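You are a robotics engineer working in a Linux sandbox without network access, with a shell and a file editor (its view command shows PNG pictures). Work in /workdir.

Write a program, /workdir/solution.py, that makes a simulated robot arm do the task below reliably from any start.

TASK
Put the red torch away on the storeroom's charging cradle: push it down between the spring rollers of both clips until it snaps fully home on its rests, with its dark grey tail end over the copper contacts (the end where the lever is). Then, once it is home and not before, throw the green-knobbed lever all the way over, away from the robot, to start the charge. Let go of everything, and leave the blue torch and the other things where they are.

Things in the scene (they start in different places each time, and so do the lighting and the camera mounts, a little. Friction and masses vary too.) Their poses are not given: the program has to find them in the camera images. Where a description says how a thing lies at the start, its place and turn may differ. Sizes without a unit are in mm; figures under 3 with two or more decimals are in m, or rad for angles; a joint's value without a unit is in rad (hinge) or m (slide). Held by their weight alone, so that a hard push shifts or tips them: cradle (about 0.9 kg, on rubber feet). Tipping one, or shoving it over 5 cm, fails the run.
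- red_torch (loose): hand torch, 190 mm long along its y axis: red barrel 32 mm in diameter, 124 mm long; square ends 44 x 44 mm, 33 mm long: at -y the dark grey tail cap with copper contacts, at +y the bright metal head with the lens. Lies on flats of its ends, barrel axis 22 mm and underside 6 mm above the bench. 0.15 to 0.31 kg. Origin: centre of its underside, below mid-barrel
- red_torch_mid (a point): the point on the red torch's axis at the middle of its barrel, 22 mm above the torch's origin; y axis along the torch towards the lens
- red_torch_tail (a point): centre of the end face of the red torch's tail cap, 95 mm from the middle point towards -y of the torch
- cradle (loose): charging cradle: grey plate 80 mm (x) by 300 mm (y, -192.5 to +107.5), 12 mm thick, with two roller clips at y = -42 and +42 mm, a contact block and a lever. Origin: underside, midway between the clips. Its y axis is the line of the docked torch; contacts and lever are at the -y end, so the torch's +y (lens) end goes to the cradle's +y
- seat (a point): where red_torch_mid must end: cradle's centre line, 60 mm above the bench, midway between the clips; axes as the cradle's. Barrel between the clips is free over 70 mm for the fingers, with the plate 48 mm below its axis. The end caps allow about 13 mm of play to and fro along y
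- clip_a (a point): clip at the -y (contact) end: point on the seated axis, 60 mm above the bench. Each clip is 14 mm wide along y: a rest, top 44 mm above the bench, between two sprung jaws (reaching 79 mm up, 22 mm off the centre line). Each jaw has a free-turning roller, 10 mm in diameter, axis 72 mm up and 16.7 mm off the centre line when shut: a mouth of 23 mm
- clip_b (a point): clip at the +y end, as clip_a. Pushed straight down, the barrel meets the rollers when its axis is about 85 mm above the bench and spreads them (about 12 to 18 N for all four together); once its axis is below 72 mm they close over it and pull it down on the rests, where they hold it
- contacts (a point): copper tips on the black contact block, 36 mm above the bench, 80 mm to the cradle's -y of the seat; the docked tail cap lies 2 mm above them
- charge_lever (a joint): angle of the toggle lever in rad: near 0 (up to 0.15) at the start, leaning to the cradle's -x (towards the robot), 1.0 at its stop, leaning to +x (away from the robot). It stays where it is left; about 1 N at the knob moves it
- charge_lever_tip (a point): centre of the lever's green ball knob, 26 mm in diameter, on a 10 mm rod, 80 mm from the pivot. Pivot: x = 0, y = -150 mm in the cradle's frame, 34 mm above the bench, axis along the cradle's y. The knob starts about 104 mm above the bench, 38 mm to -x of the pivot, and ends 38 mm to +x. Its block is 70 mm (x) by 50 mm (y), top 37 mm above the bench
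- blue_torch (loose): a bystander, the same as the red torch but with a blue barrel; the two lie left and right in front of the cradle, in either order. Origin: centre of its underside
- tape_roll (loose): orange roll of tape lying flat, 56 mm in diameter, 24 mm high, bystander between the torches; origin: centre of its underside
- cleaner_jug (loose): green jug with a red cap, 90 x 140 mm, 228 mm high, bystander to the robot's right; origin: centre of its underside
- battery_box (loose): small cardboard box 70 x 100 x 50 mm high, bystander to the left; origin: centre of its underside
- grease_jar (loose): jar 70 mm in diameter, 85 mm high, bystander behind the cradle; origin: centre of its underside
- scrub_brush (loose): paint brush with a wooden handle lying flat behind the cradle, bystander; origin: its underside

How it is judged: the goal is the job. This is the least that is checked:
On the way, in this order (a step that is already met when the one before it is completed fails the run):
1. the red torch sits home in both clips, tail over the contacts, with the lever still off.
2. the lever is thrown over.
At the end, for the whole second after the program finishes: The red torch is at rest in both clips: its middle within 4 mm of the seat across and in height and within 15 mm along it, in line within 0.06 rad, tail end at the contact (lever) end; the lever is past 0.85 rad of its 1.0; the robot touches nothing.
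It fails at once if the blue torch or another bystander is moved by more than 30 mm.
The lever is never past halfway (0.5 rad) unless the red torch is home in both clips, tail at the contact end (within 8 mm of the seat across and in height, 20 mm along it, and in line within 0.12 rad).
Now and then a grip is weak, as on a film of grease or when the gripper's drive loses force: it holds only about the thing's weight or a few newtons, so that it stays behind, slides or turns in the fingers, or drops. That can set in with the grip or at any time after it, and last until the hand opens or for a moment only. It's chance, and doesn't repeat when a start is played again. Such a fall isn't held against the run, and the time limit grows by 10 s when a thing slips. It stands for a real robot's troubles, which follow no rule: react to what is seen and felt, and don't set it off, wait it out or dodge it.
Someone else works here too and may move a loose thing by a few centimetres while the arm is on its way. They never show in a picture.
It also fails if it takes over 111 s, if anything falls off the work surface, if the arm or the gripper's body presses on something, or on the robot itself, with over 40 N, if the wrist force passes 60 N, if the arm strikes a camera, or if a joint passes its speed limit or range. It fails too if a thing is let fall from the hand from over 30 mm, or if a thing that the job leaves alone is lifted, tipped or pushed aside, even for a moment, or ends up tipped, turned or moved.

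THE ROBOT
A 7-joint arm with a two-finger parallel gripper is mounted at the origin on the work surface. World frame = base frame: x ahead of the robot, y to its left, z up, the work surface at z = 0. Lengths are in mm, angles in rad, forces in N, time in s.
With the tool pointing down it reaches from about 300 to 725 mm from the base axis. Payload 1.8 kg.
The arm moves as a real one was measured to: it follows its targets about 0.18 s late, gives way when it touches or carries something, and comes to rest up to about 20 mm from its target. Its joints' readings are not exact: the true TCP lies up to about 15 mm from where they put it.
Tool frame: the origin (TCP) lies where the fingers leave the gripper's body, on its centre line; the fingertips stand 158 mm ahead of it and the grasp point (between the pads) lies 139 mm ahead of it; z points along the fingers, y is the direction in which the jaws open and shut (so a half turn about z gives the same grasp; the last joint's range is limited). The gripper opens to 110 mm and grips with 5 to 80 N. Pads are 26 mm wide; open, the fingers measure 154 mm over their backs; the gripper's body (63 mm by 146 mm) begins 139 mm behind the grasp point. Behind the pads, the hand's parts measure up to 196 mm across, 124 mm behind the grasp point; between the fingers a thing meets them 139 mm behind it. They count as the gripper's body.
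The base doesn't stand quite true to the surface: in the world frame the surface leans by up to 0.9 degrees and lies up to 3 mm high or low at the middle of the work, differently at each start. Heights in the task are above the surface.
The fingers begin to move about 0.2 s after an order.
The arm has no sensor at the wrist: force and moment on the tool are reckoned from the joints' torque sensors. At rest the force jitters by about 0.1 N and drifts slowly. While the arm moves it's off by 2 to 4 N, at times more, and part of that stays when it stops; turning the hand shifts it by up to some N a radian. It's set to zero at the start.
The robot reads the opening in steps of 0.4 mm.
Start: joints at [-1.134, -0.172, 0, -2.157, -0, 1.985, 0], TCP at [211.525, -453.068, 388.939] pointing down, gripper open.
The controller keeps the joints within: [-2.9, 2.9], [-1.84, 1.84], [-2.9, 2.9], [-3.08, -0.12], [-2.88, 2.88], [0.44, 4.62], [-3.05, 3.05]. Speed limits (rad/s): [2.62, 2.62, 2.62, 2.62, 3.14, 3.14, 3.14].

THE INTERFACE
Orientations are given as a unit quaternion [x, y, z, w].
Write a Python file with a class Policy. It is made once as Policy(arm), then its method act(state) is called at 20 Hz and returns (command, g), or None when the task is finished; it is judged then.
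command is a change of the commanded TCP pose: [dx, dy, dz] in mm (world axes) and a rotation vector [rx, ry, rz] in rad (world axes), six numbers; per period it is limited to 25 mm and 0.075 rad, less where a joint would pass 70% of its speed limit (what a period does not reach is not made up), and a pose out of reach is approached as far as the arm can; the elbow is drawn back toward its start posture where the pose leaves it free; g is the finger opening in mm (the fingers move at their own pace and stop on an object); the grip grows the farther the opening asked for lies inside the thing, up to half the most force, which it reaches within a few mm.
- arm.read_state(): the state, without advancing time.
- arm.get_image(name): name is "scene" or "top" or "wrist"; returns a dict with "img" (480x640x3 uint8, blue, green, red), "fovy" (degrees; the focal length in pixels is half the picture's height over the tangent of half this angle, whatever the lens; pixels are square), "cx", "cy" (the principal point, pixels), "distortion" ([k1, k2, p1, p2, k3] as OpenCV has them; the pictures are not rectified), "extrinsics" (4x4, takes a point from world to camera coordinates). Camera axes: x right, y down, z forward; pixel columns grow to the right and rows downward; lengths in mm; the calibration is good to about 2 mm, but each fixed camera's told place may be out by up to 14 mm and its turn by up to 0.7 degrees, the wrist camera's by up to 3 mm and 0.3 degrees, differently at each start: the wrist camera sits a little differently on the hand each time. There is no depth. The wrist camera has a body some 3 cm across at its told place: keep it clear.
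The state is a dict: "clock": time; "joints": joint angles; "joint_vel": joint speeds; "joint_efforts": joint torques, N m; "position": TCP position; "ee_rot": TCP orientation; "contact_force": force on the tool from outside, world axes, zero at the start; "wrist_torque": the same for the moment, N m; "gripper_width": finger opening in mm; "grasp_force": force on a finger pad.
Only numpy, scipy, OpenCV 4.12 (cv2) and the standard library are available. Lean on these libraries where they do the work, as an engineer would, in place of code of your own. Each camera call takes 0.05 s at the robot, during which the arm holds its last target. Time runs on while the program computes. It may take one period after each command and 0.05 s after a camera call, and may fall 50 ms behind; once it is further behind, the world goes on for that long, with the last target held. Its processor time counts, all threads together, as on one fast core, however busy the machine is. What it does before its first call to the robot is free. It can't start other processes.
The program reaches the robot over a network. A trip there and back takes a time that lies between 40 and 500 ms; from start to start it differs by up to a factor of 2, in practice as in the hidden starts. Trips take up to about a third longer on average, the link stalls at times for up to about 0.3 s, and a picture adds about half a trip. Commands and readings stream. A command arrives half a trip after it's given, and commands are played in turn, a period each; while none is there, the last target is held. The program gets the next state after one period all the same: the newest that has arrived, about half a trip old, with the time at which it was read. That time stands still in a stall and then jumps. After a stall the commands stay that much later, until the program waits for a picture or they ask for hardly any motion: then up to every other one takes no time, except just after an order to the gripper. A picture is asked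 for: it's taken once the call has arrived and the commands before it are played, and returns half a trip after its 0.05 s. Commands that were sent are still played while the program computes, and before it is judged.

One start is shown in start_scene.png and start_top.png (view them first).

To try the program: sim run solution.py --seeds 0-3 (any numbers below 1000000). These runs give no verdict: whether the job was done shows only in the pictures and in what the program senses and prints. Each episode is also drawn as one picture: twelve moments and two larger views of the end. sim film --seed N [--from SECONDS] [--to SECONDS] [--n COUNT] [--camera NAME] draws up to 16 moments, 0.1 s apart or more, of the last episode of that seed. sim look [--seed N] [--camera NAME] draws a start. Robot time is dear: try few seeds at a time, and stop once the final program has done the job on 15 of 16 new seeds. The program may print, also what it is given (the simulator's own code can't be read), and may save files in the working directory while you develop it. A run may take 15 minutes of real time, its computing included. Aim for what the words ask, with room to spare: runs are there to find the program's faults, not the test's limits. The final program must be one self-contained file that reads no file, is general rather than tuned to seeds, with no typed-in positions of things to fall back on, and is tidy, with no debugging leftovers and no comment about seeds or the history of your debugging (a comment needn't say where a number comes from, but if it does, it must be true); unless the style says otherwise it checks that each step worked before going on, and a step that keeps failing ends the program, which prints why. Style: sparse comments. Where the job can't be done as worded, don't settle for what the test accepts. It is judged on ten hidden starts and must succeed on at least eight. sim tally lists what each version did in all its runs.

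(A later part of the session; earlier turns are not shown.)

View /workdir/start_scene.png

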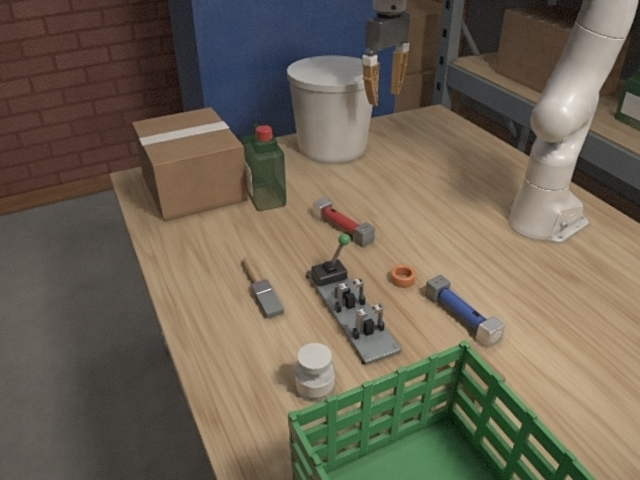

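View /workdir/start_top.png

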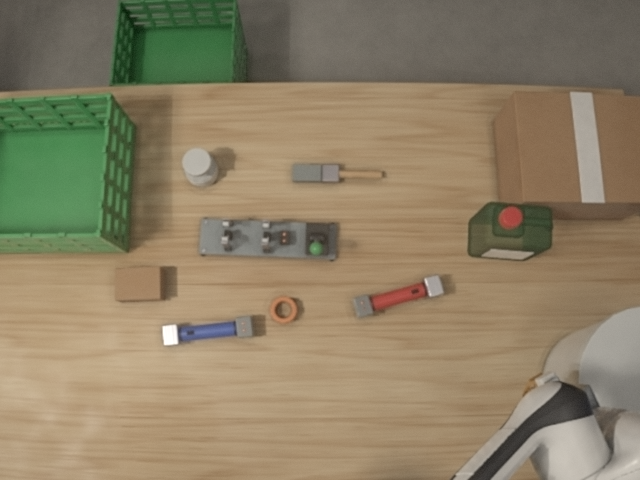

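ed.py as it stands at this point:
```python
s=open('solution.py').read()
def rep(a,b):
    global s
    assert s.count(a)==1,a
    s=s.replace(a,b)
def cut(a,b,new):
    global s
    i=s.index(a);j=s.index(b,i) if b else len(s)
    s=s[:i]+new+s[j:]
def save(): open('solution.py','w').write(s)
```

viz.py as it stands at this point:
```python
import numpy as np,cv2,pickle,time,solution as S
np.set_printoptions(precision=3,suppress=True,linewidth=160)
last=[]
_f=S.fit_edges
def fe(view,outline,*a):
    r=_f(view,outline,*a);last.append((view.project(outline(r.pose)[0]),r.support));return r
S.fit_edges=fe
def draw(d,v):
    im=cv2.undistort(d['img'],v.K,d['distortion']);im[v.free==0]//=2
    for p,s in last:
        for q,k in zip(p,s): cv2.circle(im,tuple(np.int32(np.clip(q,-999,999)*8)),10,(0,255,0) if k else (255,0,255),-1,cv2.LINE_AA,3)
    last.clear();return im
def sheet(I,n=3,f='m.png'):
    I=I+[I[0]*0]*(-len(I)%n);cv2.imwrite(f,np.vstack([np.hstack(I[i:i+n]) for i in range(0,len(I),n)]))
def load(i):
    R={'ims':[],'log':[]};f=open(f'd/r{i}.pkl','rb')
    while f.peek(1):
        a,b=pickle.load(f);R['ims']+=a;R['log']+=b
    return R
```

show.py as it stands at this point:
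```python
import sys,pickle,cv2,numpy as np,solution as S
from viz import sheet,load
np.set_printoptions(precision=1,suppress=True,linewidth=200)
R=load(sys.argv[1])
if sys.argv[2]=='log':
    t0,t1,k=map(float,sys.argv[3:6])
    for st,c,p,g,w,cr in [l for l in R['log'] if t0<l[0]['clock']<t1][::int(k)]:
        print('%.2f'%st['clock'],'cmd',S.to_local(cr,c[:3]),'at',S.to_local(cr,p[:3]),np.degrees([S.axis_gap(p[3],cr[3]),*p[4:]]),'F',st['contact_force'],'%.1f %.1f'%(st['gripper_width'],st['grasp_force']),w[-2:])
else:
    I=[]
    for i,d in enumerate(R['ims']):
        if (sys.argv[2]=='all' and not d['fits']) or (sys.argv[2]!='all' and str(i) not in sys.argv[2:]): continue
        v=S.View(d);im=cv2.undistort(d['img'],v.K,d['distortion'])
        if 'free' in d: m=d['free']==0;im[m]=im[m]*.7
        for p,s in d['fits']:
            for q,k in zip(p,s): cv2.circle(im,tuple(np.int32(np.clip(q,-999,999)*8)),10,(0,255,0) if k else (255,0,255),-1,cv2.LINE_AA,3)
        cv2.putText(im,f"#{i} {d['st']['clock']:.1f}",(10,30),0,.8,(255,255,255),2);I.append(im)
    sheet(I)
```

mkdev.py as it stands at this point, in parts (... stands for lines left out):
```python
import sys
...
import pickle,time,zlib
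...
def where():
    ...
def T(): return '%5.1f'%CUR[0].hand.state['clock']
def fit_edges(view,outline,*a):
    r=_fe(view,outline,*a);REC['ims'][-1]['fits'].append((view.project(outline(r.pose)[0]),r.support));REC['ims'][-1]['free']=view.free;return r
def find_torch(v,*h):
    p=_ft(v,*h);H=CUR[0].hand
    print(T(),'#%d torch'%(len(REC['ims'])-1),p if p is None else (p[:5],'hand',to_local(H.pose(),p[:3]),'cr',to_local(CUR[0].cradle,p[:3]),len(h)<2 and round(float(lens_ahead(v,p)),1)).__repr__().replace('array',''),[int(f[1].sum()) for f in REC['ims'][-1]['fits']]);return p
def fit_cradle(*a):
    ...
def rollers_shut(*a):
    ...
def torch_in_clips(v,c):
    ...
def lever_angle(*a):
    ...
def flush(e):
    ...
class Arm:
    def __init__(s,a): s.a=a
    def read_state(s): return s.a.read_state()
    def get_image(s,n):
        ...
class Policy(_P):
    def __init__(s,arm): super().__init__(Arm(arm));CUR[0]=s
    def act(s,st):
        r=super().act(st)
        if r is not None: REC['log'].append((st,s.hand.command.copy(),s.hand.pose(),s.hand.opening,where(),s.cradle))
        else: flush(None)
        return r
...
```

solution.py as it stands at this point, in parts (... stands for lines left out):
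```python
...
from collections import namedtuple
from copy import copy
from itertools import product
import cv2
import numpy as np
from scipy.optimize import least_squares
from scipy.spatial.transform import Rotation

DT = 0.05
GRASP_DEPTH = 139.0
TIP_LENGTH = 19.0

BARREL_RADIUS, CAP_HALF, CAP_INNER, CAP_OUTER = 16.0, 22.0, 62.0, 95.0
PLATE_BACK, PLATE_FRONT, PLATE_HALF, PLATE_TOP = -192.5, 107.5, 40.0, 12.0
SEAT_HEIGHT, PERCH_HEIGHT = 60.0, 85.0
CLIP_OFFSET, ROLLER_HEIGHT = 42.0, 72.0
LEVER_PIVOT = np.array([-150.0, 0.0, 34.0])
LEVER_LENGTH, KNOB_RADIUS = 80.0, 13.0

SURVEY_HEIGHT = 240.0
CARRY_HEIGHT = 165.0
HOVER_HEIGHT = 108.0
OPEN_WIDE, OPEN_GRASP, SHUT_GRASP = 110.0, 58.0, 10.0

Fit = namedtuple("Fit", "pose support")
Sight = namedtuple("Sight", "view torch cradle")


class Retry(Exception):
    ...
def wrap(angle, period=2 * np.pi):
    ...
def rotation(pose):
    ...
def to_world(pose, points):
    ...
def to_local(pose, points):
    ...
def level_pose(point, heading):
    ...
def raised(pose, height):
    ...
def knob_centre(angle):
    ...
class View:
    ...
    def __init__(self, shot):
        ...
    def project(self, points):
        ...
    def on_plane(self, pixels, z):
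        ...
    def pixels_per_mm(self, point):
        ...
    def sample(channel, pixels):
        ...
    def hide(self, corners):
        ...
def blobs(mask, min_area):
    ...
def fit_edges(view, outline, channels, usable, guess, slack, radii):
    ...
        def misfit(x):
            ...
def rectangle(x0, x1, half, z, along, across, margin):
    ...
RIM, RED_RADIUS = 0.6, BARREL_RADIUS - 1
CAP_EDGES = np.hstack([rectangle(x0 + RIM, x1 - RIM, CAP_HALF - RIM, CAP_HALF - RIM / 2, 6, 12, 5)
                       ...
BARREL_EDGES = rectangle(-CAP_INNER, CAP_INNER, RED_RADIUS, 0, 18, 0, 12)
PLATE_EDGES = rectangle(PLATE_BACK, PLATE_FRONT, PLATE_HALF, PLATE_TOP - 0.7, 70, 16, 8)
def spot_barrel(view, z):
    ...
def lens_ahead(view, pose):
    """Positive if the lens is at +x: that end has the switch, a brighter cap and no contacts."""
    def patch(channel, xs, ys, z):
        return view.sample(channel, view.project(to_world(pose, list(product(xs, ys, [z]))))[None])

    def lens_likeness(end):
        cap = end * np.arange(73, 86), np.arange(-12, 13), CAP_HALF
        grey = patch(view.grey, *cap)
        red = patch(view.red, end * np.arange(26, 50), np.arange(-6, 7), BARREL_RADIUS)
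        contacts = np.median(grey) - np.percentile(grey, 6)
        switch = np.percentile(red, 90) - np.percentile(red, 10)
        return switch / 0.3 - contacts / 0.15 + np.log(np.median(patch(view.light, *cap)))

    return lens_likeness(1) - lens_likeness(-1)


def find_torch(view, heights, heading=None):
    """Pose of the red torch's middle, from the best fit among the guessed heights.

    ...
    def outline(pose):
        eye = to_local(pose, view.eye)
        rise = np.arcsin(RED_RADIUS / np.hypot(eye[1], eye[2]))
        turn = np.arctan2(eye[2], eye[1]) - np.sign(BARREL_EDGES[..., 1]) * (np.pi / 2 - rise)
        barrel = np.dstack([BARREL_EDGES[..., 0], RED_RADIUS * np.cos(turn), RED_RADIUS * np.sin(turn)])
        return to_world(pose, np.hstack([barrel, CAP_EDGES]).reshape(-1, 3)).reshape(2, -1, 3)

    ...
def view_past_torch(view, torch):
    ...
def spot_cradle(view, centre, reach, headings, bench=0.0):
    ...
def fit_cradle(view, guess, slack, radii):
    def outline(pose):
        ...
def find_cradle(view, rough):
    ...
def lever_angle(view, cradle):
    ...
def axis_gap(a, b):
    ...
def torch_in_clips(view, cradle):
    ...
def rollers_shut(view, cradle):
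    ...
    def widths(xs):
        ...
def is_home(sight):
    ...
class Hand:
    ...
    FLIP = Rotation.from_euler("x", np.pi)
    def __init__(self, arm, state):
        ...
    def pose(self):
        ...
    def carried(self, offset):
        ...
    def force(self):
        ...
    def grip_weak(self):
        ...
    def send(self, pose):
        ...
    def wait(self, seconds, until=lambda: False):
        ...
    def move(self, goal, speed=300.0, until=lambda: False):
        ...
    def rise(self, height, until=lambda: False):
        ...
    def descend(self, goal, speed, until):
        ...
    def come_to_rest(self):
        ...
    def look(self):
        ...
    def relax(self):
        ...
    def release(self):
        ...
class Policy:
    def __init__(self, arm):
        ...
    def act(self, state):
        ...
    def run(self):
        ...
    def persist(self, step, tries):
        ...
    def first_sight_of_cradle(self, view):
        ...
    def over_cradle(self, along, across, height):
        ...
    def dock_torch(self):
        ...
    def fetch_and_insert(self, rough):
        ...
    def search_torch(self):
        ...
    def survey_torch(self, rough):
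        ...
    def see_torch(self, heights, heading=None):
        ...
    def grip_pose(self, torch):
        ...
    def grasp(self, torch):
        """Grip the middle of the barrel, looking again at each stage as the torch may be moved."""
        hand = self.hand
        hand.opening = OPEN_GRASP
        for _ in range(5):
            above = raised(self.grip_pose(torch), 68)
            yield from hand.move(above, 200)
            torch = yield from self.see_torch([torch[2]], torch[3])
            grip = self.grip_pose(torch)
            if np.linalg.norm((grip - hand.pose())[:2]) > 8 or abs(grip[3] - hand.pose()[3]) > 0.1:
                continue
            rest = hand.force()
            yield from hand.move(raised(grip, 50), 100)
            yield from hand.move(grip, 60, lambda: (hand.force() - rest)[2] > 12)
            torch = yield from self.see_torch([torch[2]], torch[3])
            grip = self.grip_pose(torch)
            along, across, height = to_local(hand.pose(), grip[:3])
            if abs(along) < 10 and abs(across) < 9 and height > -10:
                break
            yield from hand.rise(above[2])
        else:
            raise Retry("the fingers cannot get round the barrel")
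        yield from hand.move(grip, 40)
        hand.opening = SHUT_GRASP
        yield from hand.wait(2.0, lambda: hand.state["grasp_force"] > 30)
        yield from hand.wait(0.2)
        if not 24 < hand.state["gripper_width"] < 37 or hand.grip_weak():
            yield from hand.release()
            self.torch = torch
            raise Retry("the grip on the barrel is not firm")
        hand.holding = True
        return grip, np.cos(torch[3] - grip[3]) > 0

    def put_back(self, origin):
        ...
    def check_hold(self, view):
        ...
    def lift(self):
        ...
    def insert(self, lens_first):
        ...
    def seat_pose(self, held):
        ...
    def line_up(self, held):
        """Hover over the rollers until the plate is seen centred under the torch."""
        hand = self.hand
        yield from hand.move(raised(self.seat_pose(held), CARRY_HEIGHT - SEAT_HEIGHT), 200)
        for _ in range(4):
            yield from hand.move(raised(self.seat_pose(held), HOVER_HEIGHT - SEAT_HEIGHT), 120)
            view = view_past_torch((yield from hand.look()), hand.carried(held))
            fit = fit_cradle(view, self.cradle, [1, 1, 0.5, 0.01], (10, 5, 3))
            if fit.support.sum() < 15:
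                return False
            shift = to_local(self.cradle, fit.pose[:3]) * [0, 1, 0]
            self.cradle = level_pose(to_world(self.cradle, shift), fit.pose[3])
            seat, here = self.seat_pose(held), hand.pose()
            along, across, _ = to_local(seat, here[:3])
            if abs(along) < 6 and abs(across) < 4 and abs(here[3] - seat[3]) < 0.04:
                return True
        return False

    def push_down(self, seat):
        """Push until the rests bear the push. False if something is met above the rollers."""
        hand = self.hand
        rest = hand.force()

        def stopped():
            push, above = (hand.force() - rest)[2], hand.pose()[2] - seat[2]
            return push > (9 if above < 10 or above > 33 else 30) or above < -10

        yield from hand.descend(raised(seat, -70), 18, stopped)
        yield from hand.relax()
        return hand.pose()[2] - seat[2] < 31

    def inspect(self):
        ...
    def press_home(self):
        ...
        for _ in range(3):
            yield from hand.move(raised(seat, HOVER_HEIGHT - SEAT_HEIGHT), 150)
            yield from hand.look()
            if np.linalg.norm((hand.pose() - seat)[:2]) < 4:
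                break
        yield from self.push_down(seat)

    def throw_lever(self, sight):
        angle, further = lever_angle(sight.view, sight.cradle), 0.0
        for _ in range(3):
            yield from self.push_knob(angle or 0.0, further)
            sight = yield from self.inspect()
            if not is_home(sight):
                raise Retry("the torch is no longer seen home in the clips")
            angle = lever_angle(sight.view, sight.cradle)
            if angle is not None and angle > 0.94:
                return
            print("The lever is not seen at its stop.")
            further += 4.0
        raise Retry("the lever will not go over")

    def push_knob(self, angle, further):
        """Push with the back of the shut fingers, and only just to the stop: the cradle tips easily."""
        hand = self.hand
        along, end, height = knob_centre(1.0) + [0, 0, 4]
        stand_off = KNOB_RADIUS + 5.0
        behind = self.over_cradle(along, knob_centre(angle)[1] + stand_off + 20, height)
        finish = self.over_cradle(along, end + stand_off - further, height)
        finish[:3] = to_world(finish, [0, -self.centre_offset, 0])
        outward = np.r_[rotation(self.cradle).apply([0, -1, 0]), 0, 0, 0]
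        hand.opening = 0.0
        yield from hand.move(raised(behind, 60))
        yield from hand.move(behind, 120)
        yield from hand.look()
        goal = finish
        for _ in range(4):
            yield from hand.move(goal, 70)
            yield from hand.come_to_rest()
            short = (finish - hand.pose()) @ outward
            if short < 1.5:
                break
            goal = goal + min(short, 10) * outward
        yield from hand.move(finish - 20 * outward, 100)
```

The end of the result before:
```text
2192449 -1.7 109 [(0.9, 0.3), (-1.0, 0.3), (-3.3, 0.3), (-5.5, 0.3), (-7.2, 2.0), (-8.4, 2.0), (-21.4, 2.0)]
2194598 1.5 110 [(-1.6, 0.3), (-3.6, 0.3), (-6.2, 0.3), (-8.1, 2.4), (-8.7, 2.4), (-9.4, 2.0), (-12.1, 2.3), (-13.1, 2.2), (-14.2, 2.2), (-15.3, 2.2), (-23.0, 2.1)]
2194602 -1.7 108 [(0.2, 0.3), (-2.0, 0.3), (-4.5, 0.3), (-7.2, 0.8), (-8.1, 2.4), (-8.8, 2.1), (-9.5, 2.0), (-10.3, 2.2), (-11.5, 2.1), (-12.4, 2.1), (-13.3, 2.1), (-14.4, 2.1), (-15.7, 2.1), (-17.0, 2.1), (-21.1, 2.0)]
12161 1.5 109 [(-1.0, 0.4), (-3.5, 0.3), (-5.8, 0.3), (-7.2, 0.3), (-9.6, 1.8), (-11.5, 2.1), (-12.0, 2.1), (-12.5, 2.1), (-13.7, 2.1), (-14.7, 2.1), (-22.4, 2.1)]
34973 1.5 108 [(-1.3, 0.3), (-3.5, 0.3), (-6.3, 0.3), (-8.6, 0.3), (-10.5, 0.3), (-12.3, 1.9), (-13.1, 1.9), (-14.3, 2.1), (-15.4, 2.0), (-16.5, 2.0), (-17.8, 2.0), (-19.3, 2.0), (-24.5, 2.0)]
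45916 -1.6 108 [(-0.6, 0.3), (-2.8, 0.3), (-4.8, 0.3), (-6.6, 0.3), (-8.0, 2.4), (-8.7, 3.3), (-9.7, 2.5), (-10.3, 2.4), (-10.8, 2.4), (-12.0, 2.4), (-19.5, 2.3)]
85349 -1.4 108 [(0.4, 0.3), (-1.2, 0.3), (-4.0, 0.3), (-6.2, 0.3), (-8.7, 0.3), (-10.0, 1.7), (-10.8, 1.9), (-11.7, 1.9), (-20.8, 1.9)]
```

```bash
cd /workdir; python3 - <<'E'
from ed import *
cut("    def throw_lever",None,'''    def throw_lever(self, sight):
        angle = lever_angle(sight.view, sight.cradle)
        for attempt in range(3):
            yield from self.push_knob(angle or 0.0, further=3.0 * attempt)
            sight = yield from self.inspect()
            if not is_home(sight):
                raise Retry("the torch is no longer seen home in the clips")
            angle = lever_angle(sight.view, sight.cradle)
            if angle is not None and angle > 0.94:
                return
            print("The lever is not seen at its stop.")
        raise Retry("the lever will not go over")

    def push_knob(self, angle, further):
        """Push with the back of the shut fingers, and only just to the stop: the cradle tips easily."""
        hand = self.hand

        def behind_knob(lever, gap):
            pose = self.over_cradle(*(knob_centre(lever) + [0, KNOB_RADIUS + FINGER_THICKNESS + gap, 4]))
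            pose[:3] = to_world(pose, [0, -self.centre_offset, 0])
            return pose

        hand.opening = 0.0
        yield from hand.move(raised(behind_knob(angle, 14), 60))
        yield from hand.move(behind_knob(angle, 14), 120)
        yield from hand.look()
        if angle < 0.5:
            yield from hand.move(behind_knob(0.5, 0), 60)
        goal = stop = behind_knob(1.0, -further)
        outward = np.r_[rotation(self.cradle).apply([0, -1, 0]), 0, 0, 0]
        for _ in range(4):
            yield from hand.move(goal, 50)
            yield from hand.come_to_rest()
            short = (stop - hand.pose()) @ outward
            if short < -2 or (short < 4 and hand.state["grasp_force"] > 0.8):
                break
            goal = goal + min(short + 2.5, 10) * outward
        yield from hand.move(behind_knob(1.0, 18), 100)
''')
rep("TIP_LENGTH = 19.0\n","TIP_LENGTH, FINGER_THICKNESS = 19.0, 17.0\n")
rep("110.0, 58.0, 10.0","110.0, 54.0, 10.0")
rep("abs(across) < 9 and height","abs(across) < 8 and height")
rep("np.arcsin(RED_RADIUS / np.hypot(eye[1], eye[2]))","np.arcsin(RED_RADIUS / max(np.hypot(eye[1], eye[2]), RED_RADIUS))")
rep("return push > (9 if above < 10 or above > 33 else 30) or above < -10","return push > (9 if above > 33 else 28 if above > 10 else 12) or above < -10")
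save()
s=open('mkdev.py').read()
rep("r=_fe(view,outline,*a)","r=_fe(view,outline,*a)")
s=s.replace("[int(f[1].sum()) for f in REC['ims'][-1]['fits']]","max([int(f[1].sum()) for f in REC['ims'][-1]['fits']]+[0])")
s=s.replace("        else: flush(None)","""        else:
            flush(None);o=[]
            for st,c,p,g,w,cr in REC['log']:
                q=to_local(cr,p[:3])
                if 'push_knob' in w and q[1]<0 and q[2]<125 and (not o or abs(o[-1][0]-q[1])>.8): o.append((round(float(q[1]),1),round(st['grasp_force'],1)))
            print('knob',o,max([l[0]['grasp_force'] for l in REC['log'] if 'push_knob' in l[4]]+[0]))""")
open('mkdev.py','w').write(s)
E
cat > injB.py <<'E'
_act=Policy.act
def act(s,st):
    r=_act(s,st)
    if r is None: return r
    w=REC['log'][-1][4]
    if 'insert' in w and not hasattr(s,'n'): s.n=0
    if hasattr(s,'n'):
        s.n+=1
        if 25<s.n<36: return r[0],32.5
    return r
Policy.act=act
E
python3 mkdev.py injB.py; mv dev.py devB.py; python3 mkdev.py; sim run dev.py --seeds 9,11,12,13 | grep -v "shut True"; sim run devB.py --seeds 7 | grep -v "shut True"
```

```text
seed 9: ran (42.4 s, 0.76 s of it while the program computed)
  peaks (forces smoothed over 0.04 s; joint_speed as a share of its limit): {'wrist_N': 25.8, 'joint_speed': 0.31}; upsets: ['red_torch was moved 22 mm at 6.2 s']
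  printed:
    rec 71493
      5.2 #1 torch (([423.35, 235.46,  21.67,  -2.53,   0.01]), 'hand', ([  -6.46,  -14.28, -196.66]), 'cr', ([133.4 ,  99.41,  21.67]), False) [93, 93, 93, 94, 94, 93, 93, 94, 34]
      7.5 #2 torch (([401.55, 227.68,  22.61,  -2.53,   0.  ]), 'hand', ([-25.57,   5.22, -66.67]), 'cr', ([129.53, 122.22,  22.61]), False) [86, 67, 86]
      9.0 #3 torch (([401.26, 228.02,  22.37,  -2.53,   0.01]), 'hand', ([ -2.87,   3.8 , -68.03]), 'cr', ([129.91, 122.45,  22.37]), False) [91, 71, 91]
     11.8 #4 torch (([400.03, 229.17,  23.66,  -2.53,   0.03]), 'hand', ([ 2.95,  0.47, -1.93]), 'cr', ([131.26, 123.46,  23.66]), False) [80, 51, 80]
     15.2 #5 torch (([409.53, 230.64, 157.23,   0.61,  -0.03]), 'hand', ([ 3.87, -0.54, -1.03]), 'cr', ([131.05, 113.86, 157.23]), False) [80, 49, 77]
     18.7 #6 torch (([456.5 ,  15.22, 158.35,  -1.39,  -0.04]), 'hand', ([ 4.07, -0.64, -3.33]), 'cr', ([-89.25, 105.01, 158.35]), False) [65, 55, 43]
     18.7    cradle [541.78 106.47  -4.13] 1.752 20 33 15
     21.6    cradle [541.17 106.4   -4.18] 1.753 17 16 0
     30.1    cradle [541.19 101.74  -9.66] 1.749 50 60 16
     30.1    inclips (array([ 2.25,  0.33, 60.  ]), np.float64(-0.01), np.float32(1.5))
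     30.1    lever 0.12000000000000027
     40.3    cradle [540.76 102.32  -9.22] 1.75 45 63 15
     40.3    inclips (array([ 1.5 ,  0.49, 60.  ]), np.float64(-0.008), np.float32(1.5))
     40.3    lever 1.0200000000000011
    Done: the torch is home and the lever is thrown.
seed 11: ran (36.63 s, 0.69 s of it while the program computed)
  peaks (forces smoothed over 0.04 s; joint_speed as a share of its limit): {'wrist_N': 24.93, 'joint_speed': 0.44}
  printed:
    rec 33959
      4.5 #1 torch (([520.76, 103.49,  14.24,   0.99,   0.04]), 'hand', ([   1.11,  -39.46, -202.93]), 'cr', ([ 29.37, 173.86,  14.24]), False) [99, 99, 99, 99, 48, 99, 48, 47, 99]
      6.8 #2 torch (([518.33, 107.5 ,  15.68,   1.  ,   0.02]), 'hand', ([  0.8 ,   4.97, -65.02]), 'cr', ([ 33.16, 176.63,  15.68]), False) [91, 77, 92]
      9.4 #3 torch (([517.84, 109.21,  16.78,   1.  ,   0.01]), 'hand', ([ 1.11,  3.29, -3.1 ]), 'cr', ([ 34.82, 177.27,  16.78]), False) [77, 55, 77]
     12.7 #4 torch (([525.  , 105.99, 156.62,   0.99,  -0.01]), 'hand', ([ 0.51, -0.45, -1.71]), 'cr', ([ 32.23, 169.86, 156.62]), False) [66, 51, 66]
     14.3 #5 torch (([588.44,  66.28, 159.92,   1.46,   0.02]), 'hand', ([-0.45, -0.36, -3.38]), 'cr', ([ -1.8 , 103.2 , 159.92]), False) [71, 54, 71]
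     14.3    cradle [717.76  43.31   3.64] 1.516 42 33 16
     17.1    cradle [717.42  42.49   3.49] 1.511 28 1 1
     25.9    cradle [718.44  36.88  -4.  ] 1.503 67 64 16
     25.9    inclips (array([ 2.5 ,  1.46, 60.  ]), np.float64(0.01), np.float32(1.4))
     25.9    lever -0.02999999999999986
     34.6    cradle [718.47  36.63  -4.18] 1.501 64 70 14
     34.6    inclips (array([ 2.77,  2.13, 60.  ]), np.float64(0.013), np.float32(1.4))
     34.6    lever 0.9700000000000011
    Done: the torch is home and the lever is thrown.
seed 12: ran (35.82 s, 0.67 s of it while the program computed)
  peaks (forces smoothed over 0.04 s; joint_speed as a share of its limit): {'wrist_N': 23.36, 'joint_speed': 0.47}
  printed:
    rec 54419
      2.8 #1 torch (([ 407.62, -242.06,   23.03,    2.83,   -0.01]), 'hand', ([  12.42,  -23.32, -198.53]), 'cr', ([-395.96,  219.53,   23.03]), False) [102, 102, 102, 102, 102, 102, 102, 102, 102]
      4.9 #2 torch (([ 408.92, -239.01,   24.96,    2.83,    0.02]), 'hand', ([ -0.56,  -1.95, -61.39]), 'cr', ([-392.8 ,  218.51,   24.96]), False) [101, 102, 76]
      7.5 #3 torch (([ 409.56, -237.65,   25.67,    2.83,    0.04]), 'hand', ([-0.12,  3.03, -3.13]), 'cr', ([-391.4 ,  217.99,   25.67]), False) [83, 81, 63]
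     10.7 #4 torch (([ 413.23, -242.41,  158.24,   -0.31,   -0.07]), 'hand', ([ 0.36,  0.53, -0.54]), 'cr', ([-395.82,  213.91,  158.24]), False) [69, 69, 58]
     13.7 #5 torch (([549.95,  59.89, 161.66,  -1.66,  -0.01]), 'hand', ([-1.  ,  0.66, -2.16]), 'cr', ([-82.74, 104.06, 161.66]), False) [82, 82, 65]
     13.7    cradle [668.61 109.47   9.31] 1.495 27 37 16
     16.4    cradle [670.24 109.45   0.41] 1.495 15 14 0
     25.1    cradle [671.7  103.57  -3.9 ] 1.486 69 56 16
     25.1    inclips (array([ 4.24,  2.17, 60.  ]), np.float64(-0.015), np.float32(2.0))
     25.1    lever -0.024999999999999856
     33.9    cradle [671.32 104.27  -2.6 ] 1.486 61 60 16
     33.9    inclips (array([ 4.48,  2.74, 60.  ]), np.float64(-0.007), np.float32(2.1))
     33.9    lever 0.9700000000000011
    Done: the torch is home and the lever is thrown.
seed 13: ran (44.24 s, 0.72 s of it while the program computed)
  peaks (forces smoothed over 0.04 s; joint_speed as a share of its limit): {'wrist_N': 23.98, 'joint_speed': 0.31}; upsets: ['red_torch was moved 32 mm at 3.4 s']
  printed:
    rec 7245
      5.1 #1 torch (([509.27,  36.66,  20.53,   1.64,   0.05]), 'hand', ([ -58.95,   18.64, -195.61]), 'cr', ([-26.51, 193.36,  20.53]), False) [90, 90, 90, 90, 90, 90, 90, 90, 90]
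      7.6 #2 torch (([507.89,  40.59,  23.57,   1.65,   0.02]), 'hand', ([  3.69,   1.73, -66.01]), 'cr', ([-22.35, 193.67,  23.57]), False) [93, 74, 94]
     10.6 #3 torch (([507.15,  42.85,  21.14,   1.64,  -0.01]), 'hand', ([ 3.17,  0.24, -4.67]), 'cr', ([-19.98, 193.8 ,  21.14]), False) [78, 53, 78]
     14.5 #4 torch (([513.39,  40.37, 156.03,   1.65,   0.  ]), 'hand', ([ 1.47, -0.79, -2.09]), 'cr', ([-24.  , 188.41, 156.03]), False) [51, 52, 67]
     16.4 #5 torch (([591.47,  87.69, 159.25,   1.81,  -0.01]), 'hand', ([ 1.47, -0.87, -3.62]), 'cr', ([  1.51, 100.74, 159.25]), False) [56, 55, 72]
     16.4    cradle [684.63  88.24   2.36] 1.829 32 25 16
     19.2    cradle [683.28  88.27  -1.67] 1.824 28 15 1
     29.2    cradle [684.85  80.59  -3.97] 1.824 70 59 14
     29.2    inclips (array([ 2.05, -0.05, 60.  ]), np.float64(-0.018), np.float32(2.0))
     29.2    lever 0.06000000000000022
     42.0    cradle [684.77  80.32  -4.57] 1.824 68 60 14
     42.0    inclips (array([ 2.73,  0.01, 60.  ]), np.float64(-0.001), np.float32(2.0))
     42.0    lever 1.005000000000001
    Done: the torch is home and the lever is thrown.
seed 9 drawn, picture: /workdir/pics/film_18_9.png
seed 11 drawn, picture: /workdir/pics/film_18_11.png
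seed 12 drawn, picture: /workdir/pics/film_18_12.png
seed 13 drawn, picture: /workdir/pics/film_18_13.png
4 run
seed 7: ran (58.59 s, 1.02 s of it while the program computed)
  peaks (forces smoothed over 0.04 s; joint_speed as a share of its limit): {'wrist_N': 24.76, 'joint_speed': 0.51}
  printed:
    rec 71620
      3.8 #1 torch (([ 528.88, -162.94,   20.17,   -2.83,   -0.03]), 'hand', ([  -6.03,  -20.88, -197.1 ]), 'cr', ([-274.5 ,  -25.47,   20.17]), False) [104, 104, 104, 104, 104, 104, 104, 104, 104]
      6.1 #2 torch (([ 529.87, -158.8 ,   22.55,   -2.82,   -0.01]), 'hand', ([  0.67,   4.71, -64.57]), 'cr', ([-270.29,  -26.09,   22.55]), False) [96, 76, 97]
      8.9 #3 torch (([ 530.62, -157.1 ,   24.83,   -2.83,    0.05]), 'hand', ([ 2.09,  2.66, -1.71]), 'cr', ([-268.53,  -26.7 ,   24.83]), False) [82, 55, 82]
     12.8 #4 torch (([ 536.27, -161.25,  152.23,    0.31,   -0.04]), 'hand', ([ 1.67,  1.1 , -1.63]), 'cr', ([-272.17,  -32.69,  152.23]), False) [73, 43, 73]
    Trying again: the torch slipped out of the fingers.
     19.5 #6 torch (([ 455.56, -138.25,   20.62,    2.6 ,   -0.  ]), 'hand', ([  13.14,   -2.01, -198.02]), 'cr', ([-256.29,   49.72,   20.62]), False) [104, 104, 104, 105, 104, 104, 103, 104, 104]
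     21.8 #7 torch (([ 456.1 , -135.42,   23.64,    2.61,    0.03]), 'hand', ([ -5.74,   8.56, -64.68]), 'cr', ([-253.43,   49.44,   23.64]), False) [99, 99, 77]
     23.3 #8 torch (([ 455.96, -135.25,   22.27,    2.61,    0.01]), 'hand', ([ -4.8 ,  -0.83, -68.05]), 'cr', ([-253.27,   49.59,   22.27]), False) [101, 100, 73]
     26.2 #9 torch (([ 456.21, -133.99,   23.94,    2.61,    0.04]), 'hand', ([ 4.1 ,  1.18, -2.97]), 'cr', ([-251.99,   49.45,   23.94]), False) [82, 82, 69]
     29.8 #10 torch (([ 466.12, -132.79,  155.53,   -0.53,   -0.05]), 'hand', ([ 4.47,  1.51, -0.99]), 'cr', ([-249.93,   39.68,  155.53]), False) [71, 72, 62]
     32.4 #11 torch (([423.87,  28.  , 163.35,  -1.64,  -0.03]), 'hand', ([ 4.61,  2.07, -1.92]), 'cr', ([-93.44,  95.79, 163.35]), False) [74, 74, 61]
     32.4    cradle [535.32 107.99   8.2 ] 1.504 23 31 16
     35.4    cradle [536.51 107.97   6.03] 1.514 38 18 0
     36.9    cradle [536.73 107.9    4.52] 1.514 18 37 0
     45.8    cradle [537.02 104.42   4.58] 1.512 70 61 17
     45.8    inclips (array([ 4.5 ,  0.89, 60.  ]), np.float64(-0.012), np.float32(0.9))
     45.8    lever 0.0400000000000002
     56.5    cradle [536.81 104.61   4.11] 1.513 62 70 18
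     56.5    inclips (array([ 5.02,  1.33, 60.  ]), np.float64(-0.0), np.float32(0.9))
     56.5    lever 0.9750000000000012
    Done: the torch is home and the lever is thrown.
seed 7 drawn, picture: /workdir/pics/film_19_7.png
1 run
Traceback (most recent call last):
  File "<stdin>", line 48, in <module>
  File "/workdir/ed.py", line 4, in rep
    assert s.count(a)==1,a
           ^^^^^^^^^^^^^
AssertionError: r=_fe(view,outline,*a)
```

```bash
cd /workdir; cat > knob.py <<'E'
from viz import *
import sys
for f in sys.argv[1:]:
    R=load(f);L=[l for l in R['log'] if 'push_knob' in l[4]]
    o=[]
    for st,c,p,g,w,cr in L:
        tool=S.Rotation.from_quat(st['ee_rot']);q=S.to_local(cr,st['position']+tool.apply([0,0,139]))
        if q[1]<-1 and q[2]<125 and (not o or abs(o[-1][0]-q[1])>.6): o.append((round(float(q[1]),1),round(st['grasp_force'],1)))
    d=R['ims'][1];v=S.View(d);t=S.find_torch(v,[22])
    print(f,'lens %.1f'%S.lens_ahead(v,t),'maxpad %.1f'%max(l[0]['grasp_force'] for l in L),o)
E
python3 knob.py 71493 33959 54419 7245 71620; python3 - <<'E'
from viz import *
R=load(71620);d=R['ims'][6];v=S.View(d);t=S.find_torch(v,[22]);print(S.lens_ahead(v,t))
E
python3 show.py 71620 6 11 15; cp m.png a.png; python3 show.py 54419 5 6 8; cp m.png b.png; python3 show.py 33959 5 6 8; python3 -c "
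import cv2,numpy as np;cv2.imwrite('m.png',np.vstack([cv2.imread(f) for f in ('a.png','b.png','m.png')]))"; python3 show.py 54419 log 16.4 23.5 8
```

View /workdir/m.png

```text
71493 lens 0.9 maxpad 3.8 [(-2.4, 0.4), (-6.5, 0.3), (-7.5, 0.3), (-8.8, 2.2)]
33959 lens 1.4 maxpad 3.9 [(-2.0, 0.4), (-4.0, 0.4), (-5.7, 0.3), (-6.6, 1.4)]
54419 lens 1.9 maxpad 3.2 [(-1.7, 0.4), (-3.4, 0.4), (-4.8, 1.7)]
7245 lens 1.6 maxpad 4.4 [(-7.9, 0.2)]
71620 lens 1.8 maxpad 5.8 [(-1.8, 0.3), (-2.8, 0.3), (-8.0, 1.7)]
1.2964363
16.45 cmd [ -0.5   0.2 114.9] at [ -4.3   3.5 110.3] [ 0.  -1.2 -1.5] F [-2.5  1.3 -0.3] 27.6 40.0 ['push_down', 'descend']
16.85 cmd [  0.4  -0.5 107.7] at [ -4.6   3.4 110.3] [ 0.  -1.2 -1.5] F [-2.6  1.2 -0.1] 27.6 40.0 ['push_down', 'descend']
17.25 cmd [  1.3  -1.  100.5] at [ -4.9   2.7 108.6] [-0.  -1.5 -1.3] F [-2.9  1.1 -1.9] 27.6 40.0 ['push_down', 'descend']
17.65 cmd [ 2.1 -1.5 93.3] at [ -4.    2.5 100.9] [-0.1 -1.5 -1.3] F [-2.2  0.6 -0.9] 27.6 40.0 ['push_down', 'descend']
18.05 cmd [ 2.7 -1.8 86.1] at [-3.   2.  93.8] [-0.3 -1.5 -1.3] F [-2.9  1.2 -0.8] 27.6 40.0 ['push_down', 'descend']
18.44 cmd [ 3.1 -2.1 78.9] at [-2.3  1.6 86.7] [-0.4 -1.5 -1.3] F [-2.8  1.1 -0.6] 27.6 40.0 ['push_down', 'descend']
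18.85 cmd [ 3.4 -2.6 71.7] at [-2.5  3.7 81.9] [-0.4 -1.6 -1.6] F [-2.7  0.5  3.6] 27.6 40.0 ['push_down', 'descend']
19.25 cmd [ 3.8 -3.3 64.5] at [-2.5  3.7 81.7] [-0.5 -1.7 -1.5] F [-3.5  0.8  6.8] 27.6 40.0 ['push_down', 'descend']
19.65 cmd [ 4.1 -4.1 57.3] at [-2.1  3.8 79.1] [-0.6 -1.7 -1.4] F [-3.8  0.9  7.3] 27.6 40.0 ['push_down', 'descend']
20.05 cmd [ 4.3 -4.8 50.1] at [-1.9  3.8 77.8] [-0.6 -1.7 -1.4] F [-4.9  1.  11.5] 27.6 40.0 ['push_down', 'descend']
20.45 cmd [ 4.6 -5.5 42.9] at [-1.9  3.1 76.6] [-0.7 -1.7 -1.3] F [-5.3  0.8 14.2] 27.6 40.0 ['push_down', 'descend']
20.85 cmd [ 4.8 -6.  35.7] at [-2.   3.2 59.1] [-0.8 -1.6 -1.5] F [-2.8  0.3 -4.9] 27.6 40.1 ['push_down', 'descend']
21.25 cmd [ 4.8 -6.  35.7] at [-2.   3.4 53. ] [-0.8 -1.7 -1.6] F [-8.5 -0.2 10.9] 27.6 40.1 ['come_to_rest', 'wait']
22.13 cmd [ 2.  -0.4 56.9] at [-2.   3.4 52.9] [-0.8 -1.7 -1.6] F [-8.4 -0.2 11.7] 27.6 40.1 ['relax', 'move']
22.53 cmd [ 1.6  0.3 59.3] at [-2.1  3.3 53.4] [-0.9 -1.7 -1.6] F [-6.4  0.2  3. ] 27.6 40.2 ['release', 'wait']
22.94 cmd [ 1.6  0.3 63.7] at [-2.   1.5 53.9] [-1.  -1.6 -1.2] F [-2.9  0.4 -0.4] 52.5 0.0 ['rise', 'move']
23.34 cmd [  1.6   0.3 129.6] at [-2.1  1.  54.1] [-1.  -1.5 -1.2] F [-3.5  0.3 -0.4] 54.1 0.0 ['rise', 'move']
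```

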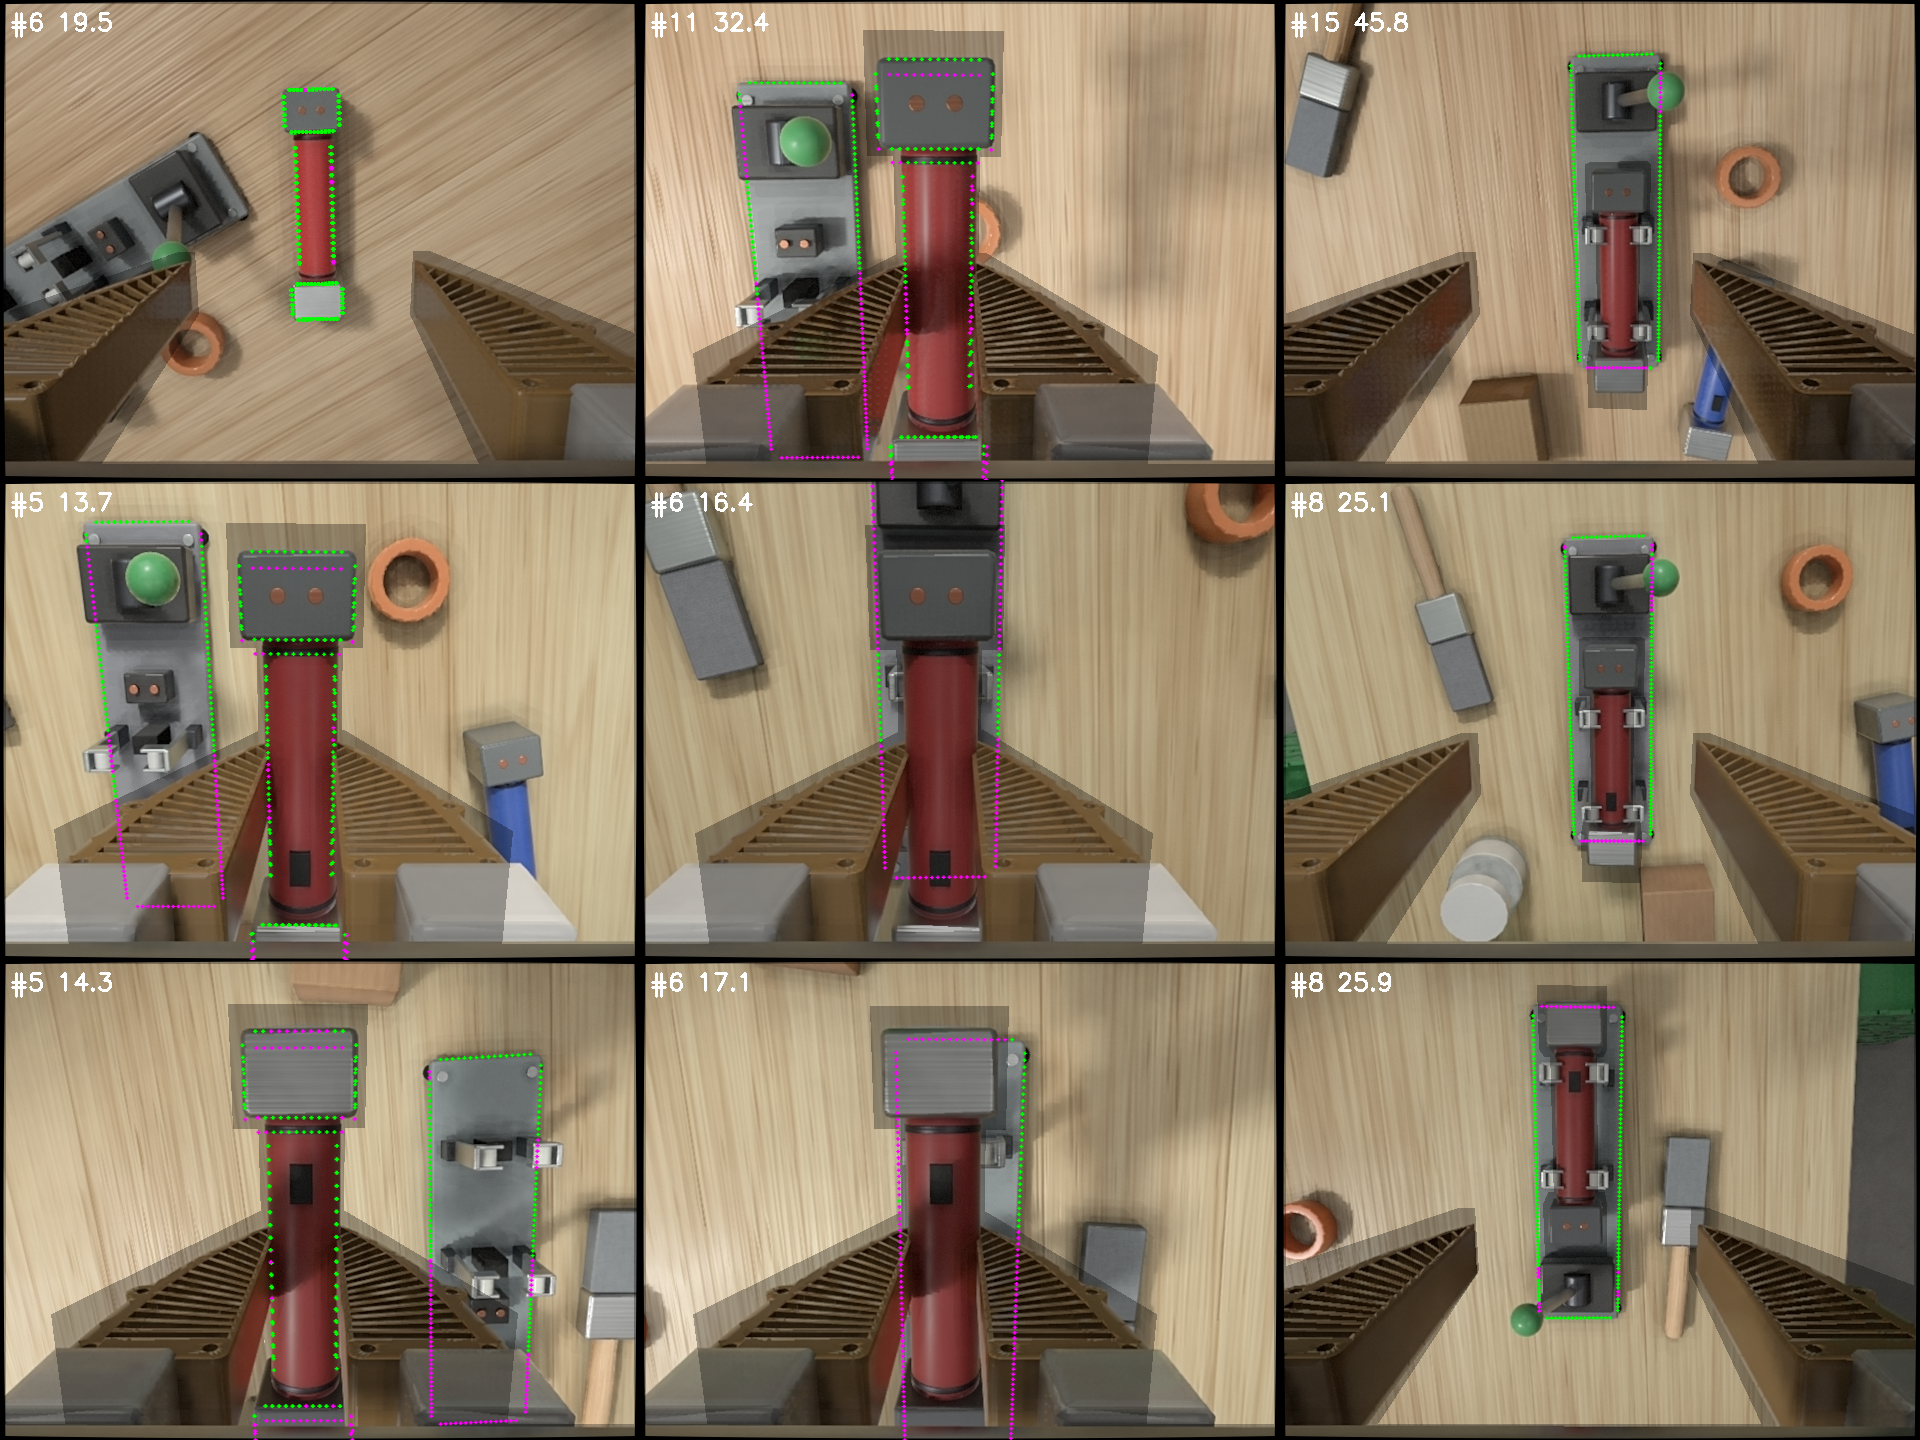

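```bash
cd /workdir; python3 - <<'E'
from ed import *
cut("    def patch(channel","    return lens_likeness(1)",'''    def patch(channel, xs, ys, z):
        points = to_world(pose, list(product(xs, ys, [z])))
        return view.sample(channel, view.project(points).reshape(len(xs), len(ys), 2))

    def lens_likeness(end):
        cap = end * np.arange(71, 88), np.arange(-12, 13), CAP_HALF
        grey = patch(view.grey, *cap)
        red = patch(view.red, end * np.arange(15, 48), np.arange(-6, 7), BARREL_RADIUS).mean(1)
        contacts = (np.median(grey) - np.percentile(grey, 5)) / 0.12
        switch = 1.5 * (1 - red.min() / max(red.max(), 0.05))
        brightness = np.log(np.median(patch(view.light, *cap)) + 1)
        return max(switch, 0.4) - max(contacts, 0.3) + brightness

''')
rep("* [0, 1, 0]\n","* [0, 1, 1]\n")
rep("(9 if above > 33 else","(9 if above > 36 else")
rep("seat[2] < 31","seat[2] < 35")
save()
E
python3 - <<'E'
from viz import *
import glob
for f in sorted(x[3:-4] for x in glob.glob('d/r*.pkl')):
    R=load(f);o=[]
    for i,d in enumerate(R['ims']):
        st=d['st']
        if d['name']!='wrist' or not d['fits'] or st['position'][2]<340 or len(o)>3: continue
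        v=S.View(d)
        if len(d['fits'][0][1])<150 and np.linalg.norm(st['position'][:2]-d['cradle'][:2])>90:
            t=S.find_torch(v,[22]);o.append(('s',round(float(t[3]),1),round(float(S.lens_ahead(v,t)),1)))
        else:
            t=S.torch_in_clips(v,R['ims'][min(i+1,len(R['ims'])-1)]['cradle']);o.append(t is not None and round(float(S.lens_ahead(v,t)),1))
    print(f,o)
E
sed -e "s/'insert' in w/'line_up' in w/; s/25<s.n<36/14<s.n<25/" injB.py > injC.py; sed -e "s/'insert' in w/'push_down' in w/; s/25<s.n<36: return r\[0\],32.5/0<s.n and 'push_down' in w and 'insert' in w and s.n<150: return r[0],30.6/" injB.py > injD.py
for k in C D; do python3 mkdev.py inj$k.py; mv dev.py dev$k.py; done; python3 mkdev.py; sim run devC.py --seeds 11,12 | grep -v "shut True" | cut -c1-150; sim run devD.py --seeds 13 | grep -v "shut True"| cut -c1-150
```

```text
12161 [('s', 0.2, 1.4), 1.7, 1.6, 1.6]
2192449 [('s', -2.9, 1.6), 2.0, 2.0, 2.1]
2194598 [('s', 0.2, 1.4), 1.5, 1.6, 1.6]
2194601 [('s', 1.4, 1.4), ('s', 2.8, 1.7), False, 1.8]
2194602 [('s', -2.9, 1.8), ('s', -2.9, 1.9), 1.4, 1.4]
33959 [('s', 1.0, 1.3), 1.5, 1.5]
34973 [('s', -0.4, 1.3), 1.4, 1.5]
45916 [('s', -2.8, 1.4), 1.6, 1.6]
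52146 [('s', -2.5, 1.2), 1.9, 1.8, 1.8]
54419 [('s', 2.8, 1.6), 1.8, 1.8]
71493 [('s', -2.5, 1.2), 1.9, 1.9]
71620 [('s', -2.8, 1.4), ('s', 2.6, 1.2), 1.1, 1.1]
7245 [('s', 1.6, 1.3), 1.9, 1.9]
85349 [('s', -3.1, 1.7), 1.7, 1.7]
seed 11: ran (41.69 s, 0.7 s of it while the program computed)
  peaks (forces smoothed over 0.04 s; joint_speed as a share of its limit): {'wrist_N': 13.25, 'joint_speed': 0.44}
  printed:
    rec 267
      4.5 #1 torch (([520.62, 103.21,  13.15,   0.99,   0.05]), 'hand', ([   0.78,  -39.53, -204.02]), 'cr', ([ 29.08, 173.98,  13.15]), False) [99, 9
      6.7 #2 torch (([518.17, 107.41,  15.13,   1.  ,   0.03]), 'hand', ([  0.96,   5.1 , -64.46]), 'cr', ([ 33.05, 176.78,  15.13]), False) [88, 77, 
      9.4 #3 torch (([517.74, 109.21,  16.41,   1.  ,   0.01]), 'hand', ([ 1.21,  3.28, -2.94]), 'cr', ([ 34.81, 177.37,  16.41]), False) [74, 55, 58]
     12.7 #4 torch (([525.  , 106.1 , 156.86,   0.99,  -0.02]), 'hand', ([ 0.67, -0.47, -1.49]), 'cr', ([ 32.35, 169.87, 156.86]), False) [64, 52, 64]
     14.3 #5 torch (([588.45,  66.38, 159.79,   1.46,   0.02]), 'hand', ([-0.35, -0.35, -3.5 ]), 'cr', ([ -1.69, 103.2 , 159.79]), False) [71, 54, 72]
     14.3    cradle [717.63  43.27   3.95] 1.515 43 33 16
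    Trying again: the torch slipped out of the fingers.
     19.4    cradle [718.58  37.77  -1.58] 1.498 67 55 17
     19.4    inclips (array([-1.21,  3.27, 60.  ]), np.float64(0.017), np.float32(0.3))
     19.4    shut False
    The torch is not yet under the rollers: pressing it home.
     29.8    cradle [718.42  37.28  -3.06] 1.501 64 65 16
     29.8    inclips (array([-0.79,  0.95, 60.  ]), np.float64(-0.014), np.float32(0.5))
     29.8    lever -0.03999999999999987
     39.8    cradle [718.76  37.3   -2.6 ] 1.499 64 70 14
     39.8    inclips (array([-1.15,  2.11, 60.  ]), np.float64(0.008), np.float32(0.2))
     39.8    lever 0.9800000000000011
    Done: the torch is home and the lever is thrown.
seed 12: ran (70.63 s, 1.2 s of it while the program computed)
  peaks (forces smoothed over 0.04 s; joint_speed as a share of its limit): {'wrist_N': 25.72, 'joint_speed': 0.47}
  printed:
    rec 92499
      2.8 #1 torch (([ 407.62, -242.06,   23.03,    2.83,   -0.01]), 'hand', ([  12.42,  -23.32, -198.53]), 'cr', ([-395.96,  219.53,   23.03]), False
      4.9 #2 torch (([ 408.9 , -239.  ,   24.85,    2.83,    0.02]), 'hand', ([ -0.57,  -1.94, -61.43]), 'cr', ([-392.79,  218.52,   24.85]), False) [
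      7.5 #3 torch (([ 409.54, -237.71,   25.7 ,    2.83,    0.04]), 'hand', ([-0.11,  2.97, -3.06]), 'cr', ([-391.45,  218.  ,   25.7 ]), False) [82,
     10.7 #4 torch (([ 413.24, -242.44,  158.24,   -0.31,   -0.07]), 'hand', ([ 0.37,  0.55, -0.54]), 'cr', ([-395.84,  213.91,  158.24]), False) [76,
     13.7 #5 torch (([549.9 ,  59.72, 161.46,  -1.66,   0.  ]), 'hand', ([-0.83,  0.62, -2.36]), 'cr', ([-82.92, 104.1 , 161.46]), False) [83, 81, 54]
     13.7    cradle [668.52 109.52   9.52] 1.495 27 36 16
    Trying again: the torch slipped out of the fingers.
     18.6    cradle [671.33 103.24  -3.69] 1.484 70 56 16
     18.6    inclips (array([17.39,  2.88, 60.  ]), np.float64(0.006), np.float32(1.4))
     18.6    shut False
    The torch is not yet under the rollers: pressing it home.
     31.0    cradle [670.65 105.32   2.02] 1.483 69 50 32
     31.0    inclips False
    Trying again: the torch is not home in the clips.
     33.2    cradle [670.75 105.32   2.55] 1.482 69 44 32
     33.2    inclips False
     37.8 #15 torch (([597.53, 118.3 ,  20.35,   1.55,   0.05]), 'hand', ([  -8.81,   -5.8 , -203.93]), 'cr', ([ 6.43, 74.09, 17.8 ]), False) [92, 92,
     39.9 #16 torch (([596.26, 122.36,  24.38,   1.55,   0.02]), 'hand', ([  8.42,  -2.77, -63.62]), 'cr', ([10.36, 75.71, 21.83]), False) [93, 80, 92
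     41.2 #17 torch (([596.22, 122.26,  24.02,   1.55,   0.02]), 'hand', ([  1.43,   0.17, -67.15]), 'cr', ([10.27, 75.74, 21.47]), False) [94, 76, 93
     43.9 #18 torch (([595.55, 123.97,  25.14,   1.55,   0.01]), 'hand', ([ 1.31, -0.02, -4.1 ]), 'cr', ([11.9 , 76.56, 22.59]), False) [75, 55, 56]
     47.1 #19 torch (([601.27, 125.52, 156.7 ,   1.54,  -0.01]), 'hand', ([ 1.25,  0.94, -1.95]), 'cr', ([ 13.95,  71.  , 154.15]), False) [64, 48, 64
     48.4 #20 torch (([577.35, 115.34, 163.49,   1.51,   0.01]), 'hand', ([ 0.97, -0.02, -2.43]), 'cr', ([  1.69,  93.93, 160.95]), False) [69, 53, 68
     48.4    cradle [668.25 109.68   4.62] 1.49 32 30 16
     50.9    cradle [667.14 110.     4.62] 1.488 30 0 2
     52.2    cradle [667.67 109.75  -1.18] 1.486 28 15 0
     60.0    cradle [667.04 100.02  -4.91] 1.484 69 57 15
     60.0    inclips (array([ 3.68,  1.34, 60.  ]), np.float64(0.007), np.float32(0.4))
     60.0    lever -0.004999999999999838
     68.7    cradle [667.14 100.5   -4.58] 1.483 68 61 14
     68.7    inclips (array([ 3.68,  1.24, 60.  ]), np.float64(0.015), np.float32(0.5))
     68.7    lever 0.9900000000000011
    Done: the torch is home and the lever is thrown.
seed 11 drawn, picture: /workdir/pics/film_21_11.png
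seed 12 drawn, picture: /workdir/pics/film_21_12.png
2 run
seed 13: ran (57.55 s, 0.76 s of it while the program computed)
  peaks (forces smoothed over 0.04 s; joint_speed as a share of its limit): {'wrist_N': 12.98, 'joint_speed': 0.31}; upsets: ['red_torch was moved 32 
  printed:
    rec 5134
      5.0 #1 torch (([509.3 ,  36.75,  20.77,   1.64,   0.04]), 'hand', ([ -58.87,   18.61, -195.38]), 'cr', ([-26.43, 193.3 ,  20.77]), False) [91, 9
      7.6 #2 torch (([507.89,  40.37,  22.55,   1.65,   0.04]), 'hand', ([  3.38,   1.76, -67.27]), 'cr', ([-22.57, 193.73,  22.55]), False) [96, 74, 
     10.7 #3 torch (([507.15,  43.09,  21.45,   1.64,  -0.02]), 'hand', ([ 3.64,  0.19, -3.33]), 'cr', ([-19.75, 193.74,  21.45]), False) [49, 53, 68]
     14.6 #4 torch (([513.34,  40.52, 155.96,   1.65,  -0.  ]), 'hand', ([ 1.45, -0.75, -1.98]), 'cr', ([-23.83, 188.43, 155.96]), False) [55, 52, 63]
     16.5 #5 torch (([591.58,  87.81, 159.55,   1.81,  -0.01]), 'hand', ([ 1.5 , -0.95, -3.49]), 'cr', ([  1.6 , 100.61, 159.55]), False) [57, 54, 73]
     16.5    cradle [684.58  88.27   2.39] 1.828 32 25 16
     19.3    cradle [683.33  88.24  -1.26] 1.824 28 15 1
     29.4    cradle [685.04  81.28  -4.33] 1.822 70 58 13
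     29.4    inclips (array([ 0.69,  0.7 , 60.  ]), np.float64(-0.002), np.float32(1.4))
     29.4    shut False
    The torch is not yet under the rollers: pressing it home.
     41.1    cradle [685.05  81.46  -3.25] 1.821 69 59 14
     41.1    inclips (array([ 0.33,  0.14, 60.  ]), np.float64(-0.009), np.float32(1.4))
     41.1    lever 0.06000000000000022
     55.4    cradle [685.1   80.89  -3.88] 1.821 67 61 14
     55.4    inclips (array([ 0.69, -0.21, 60.  ]), np.float64(-0.001), np.float32(1.3))
     55.4    lever 1.0100000000000011
    Done: the torch is home and the lever is thrown.
seed 13 drawn, picture: /workdir/pics/film_22_13.png
1 run
```

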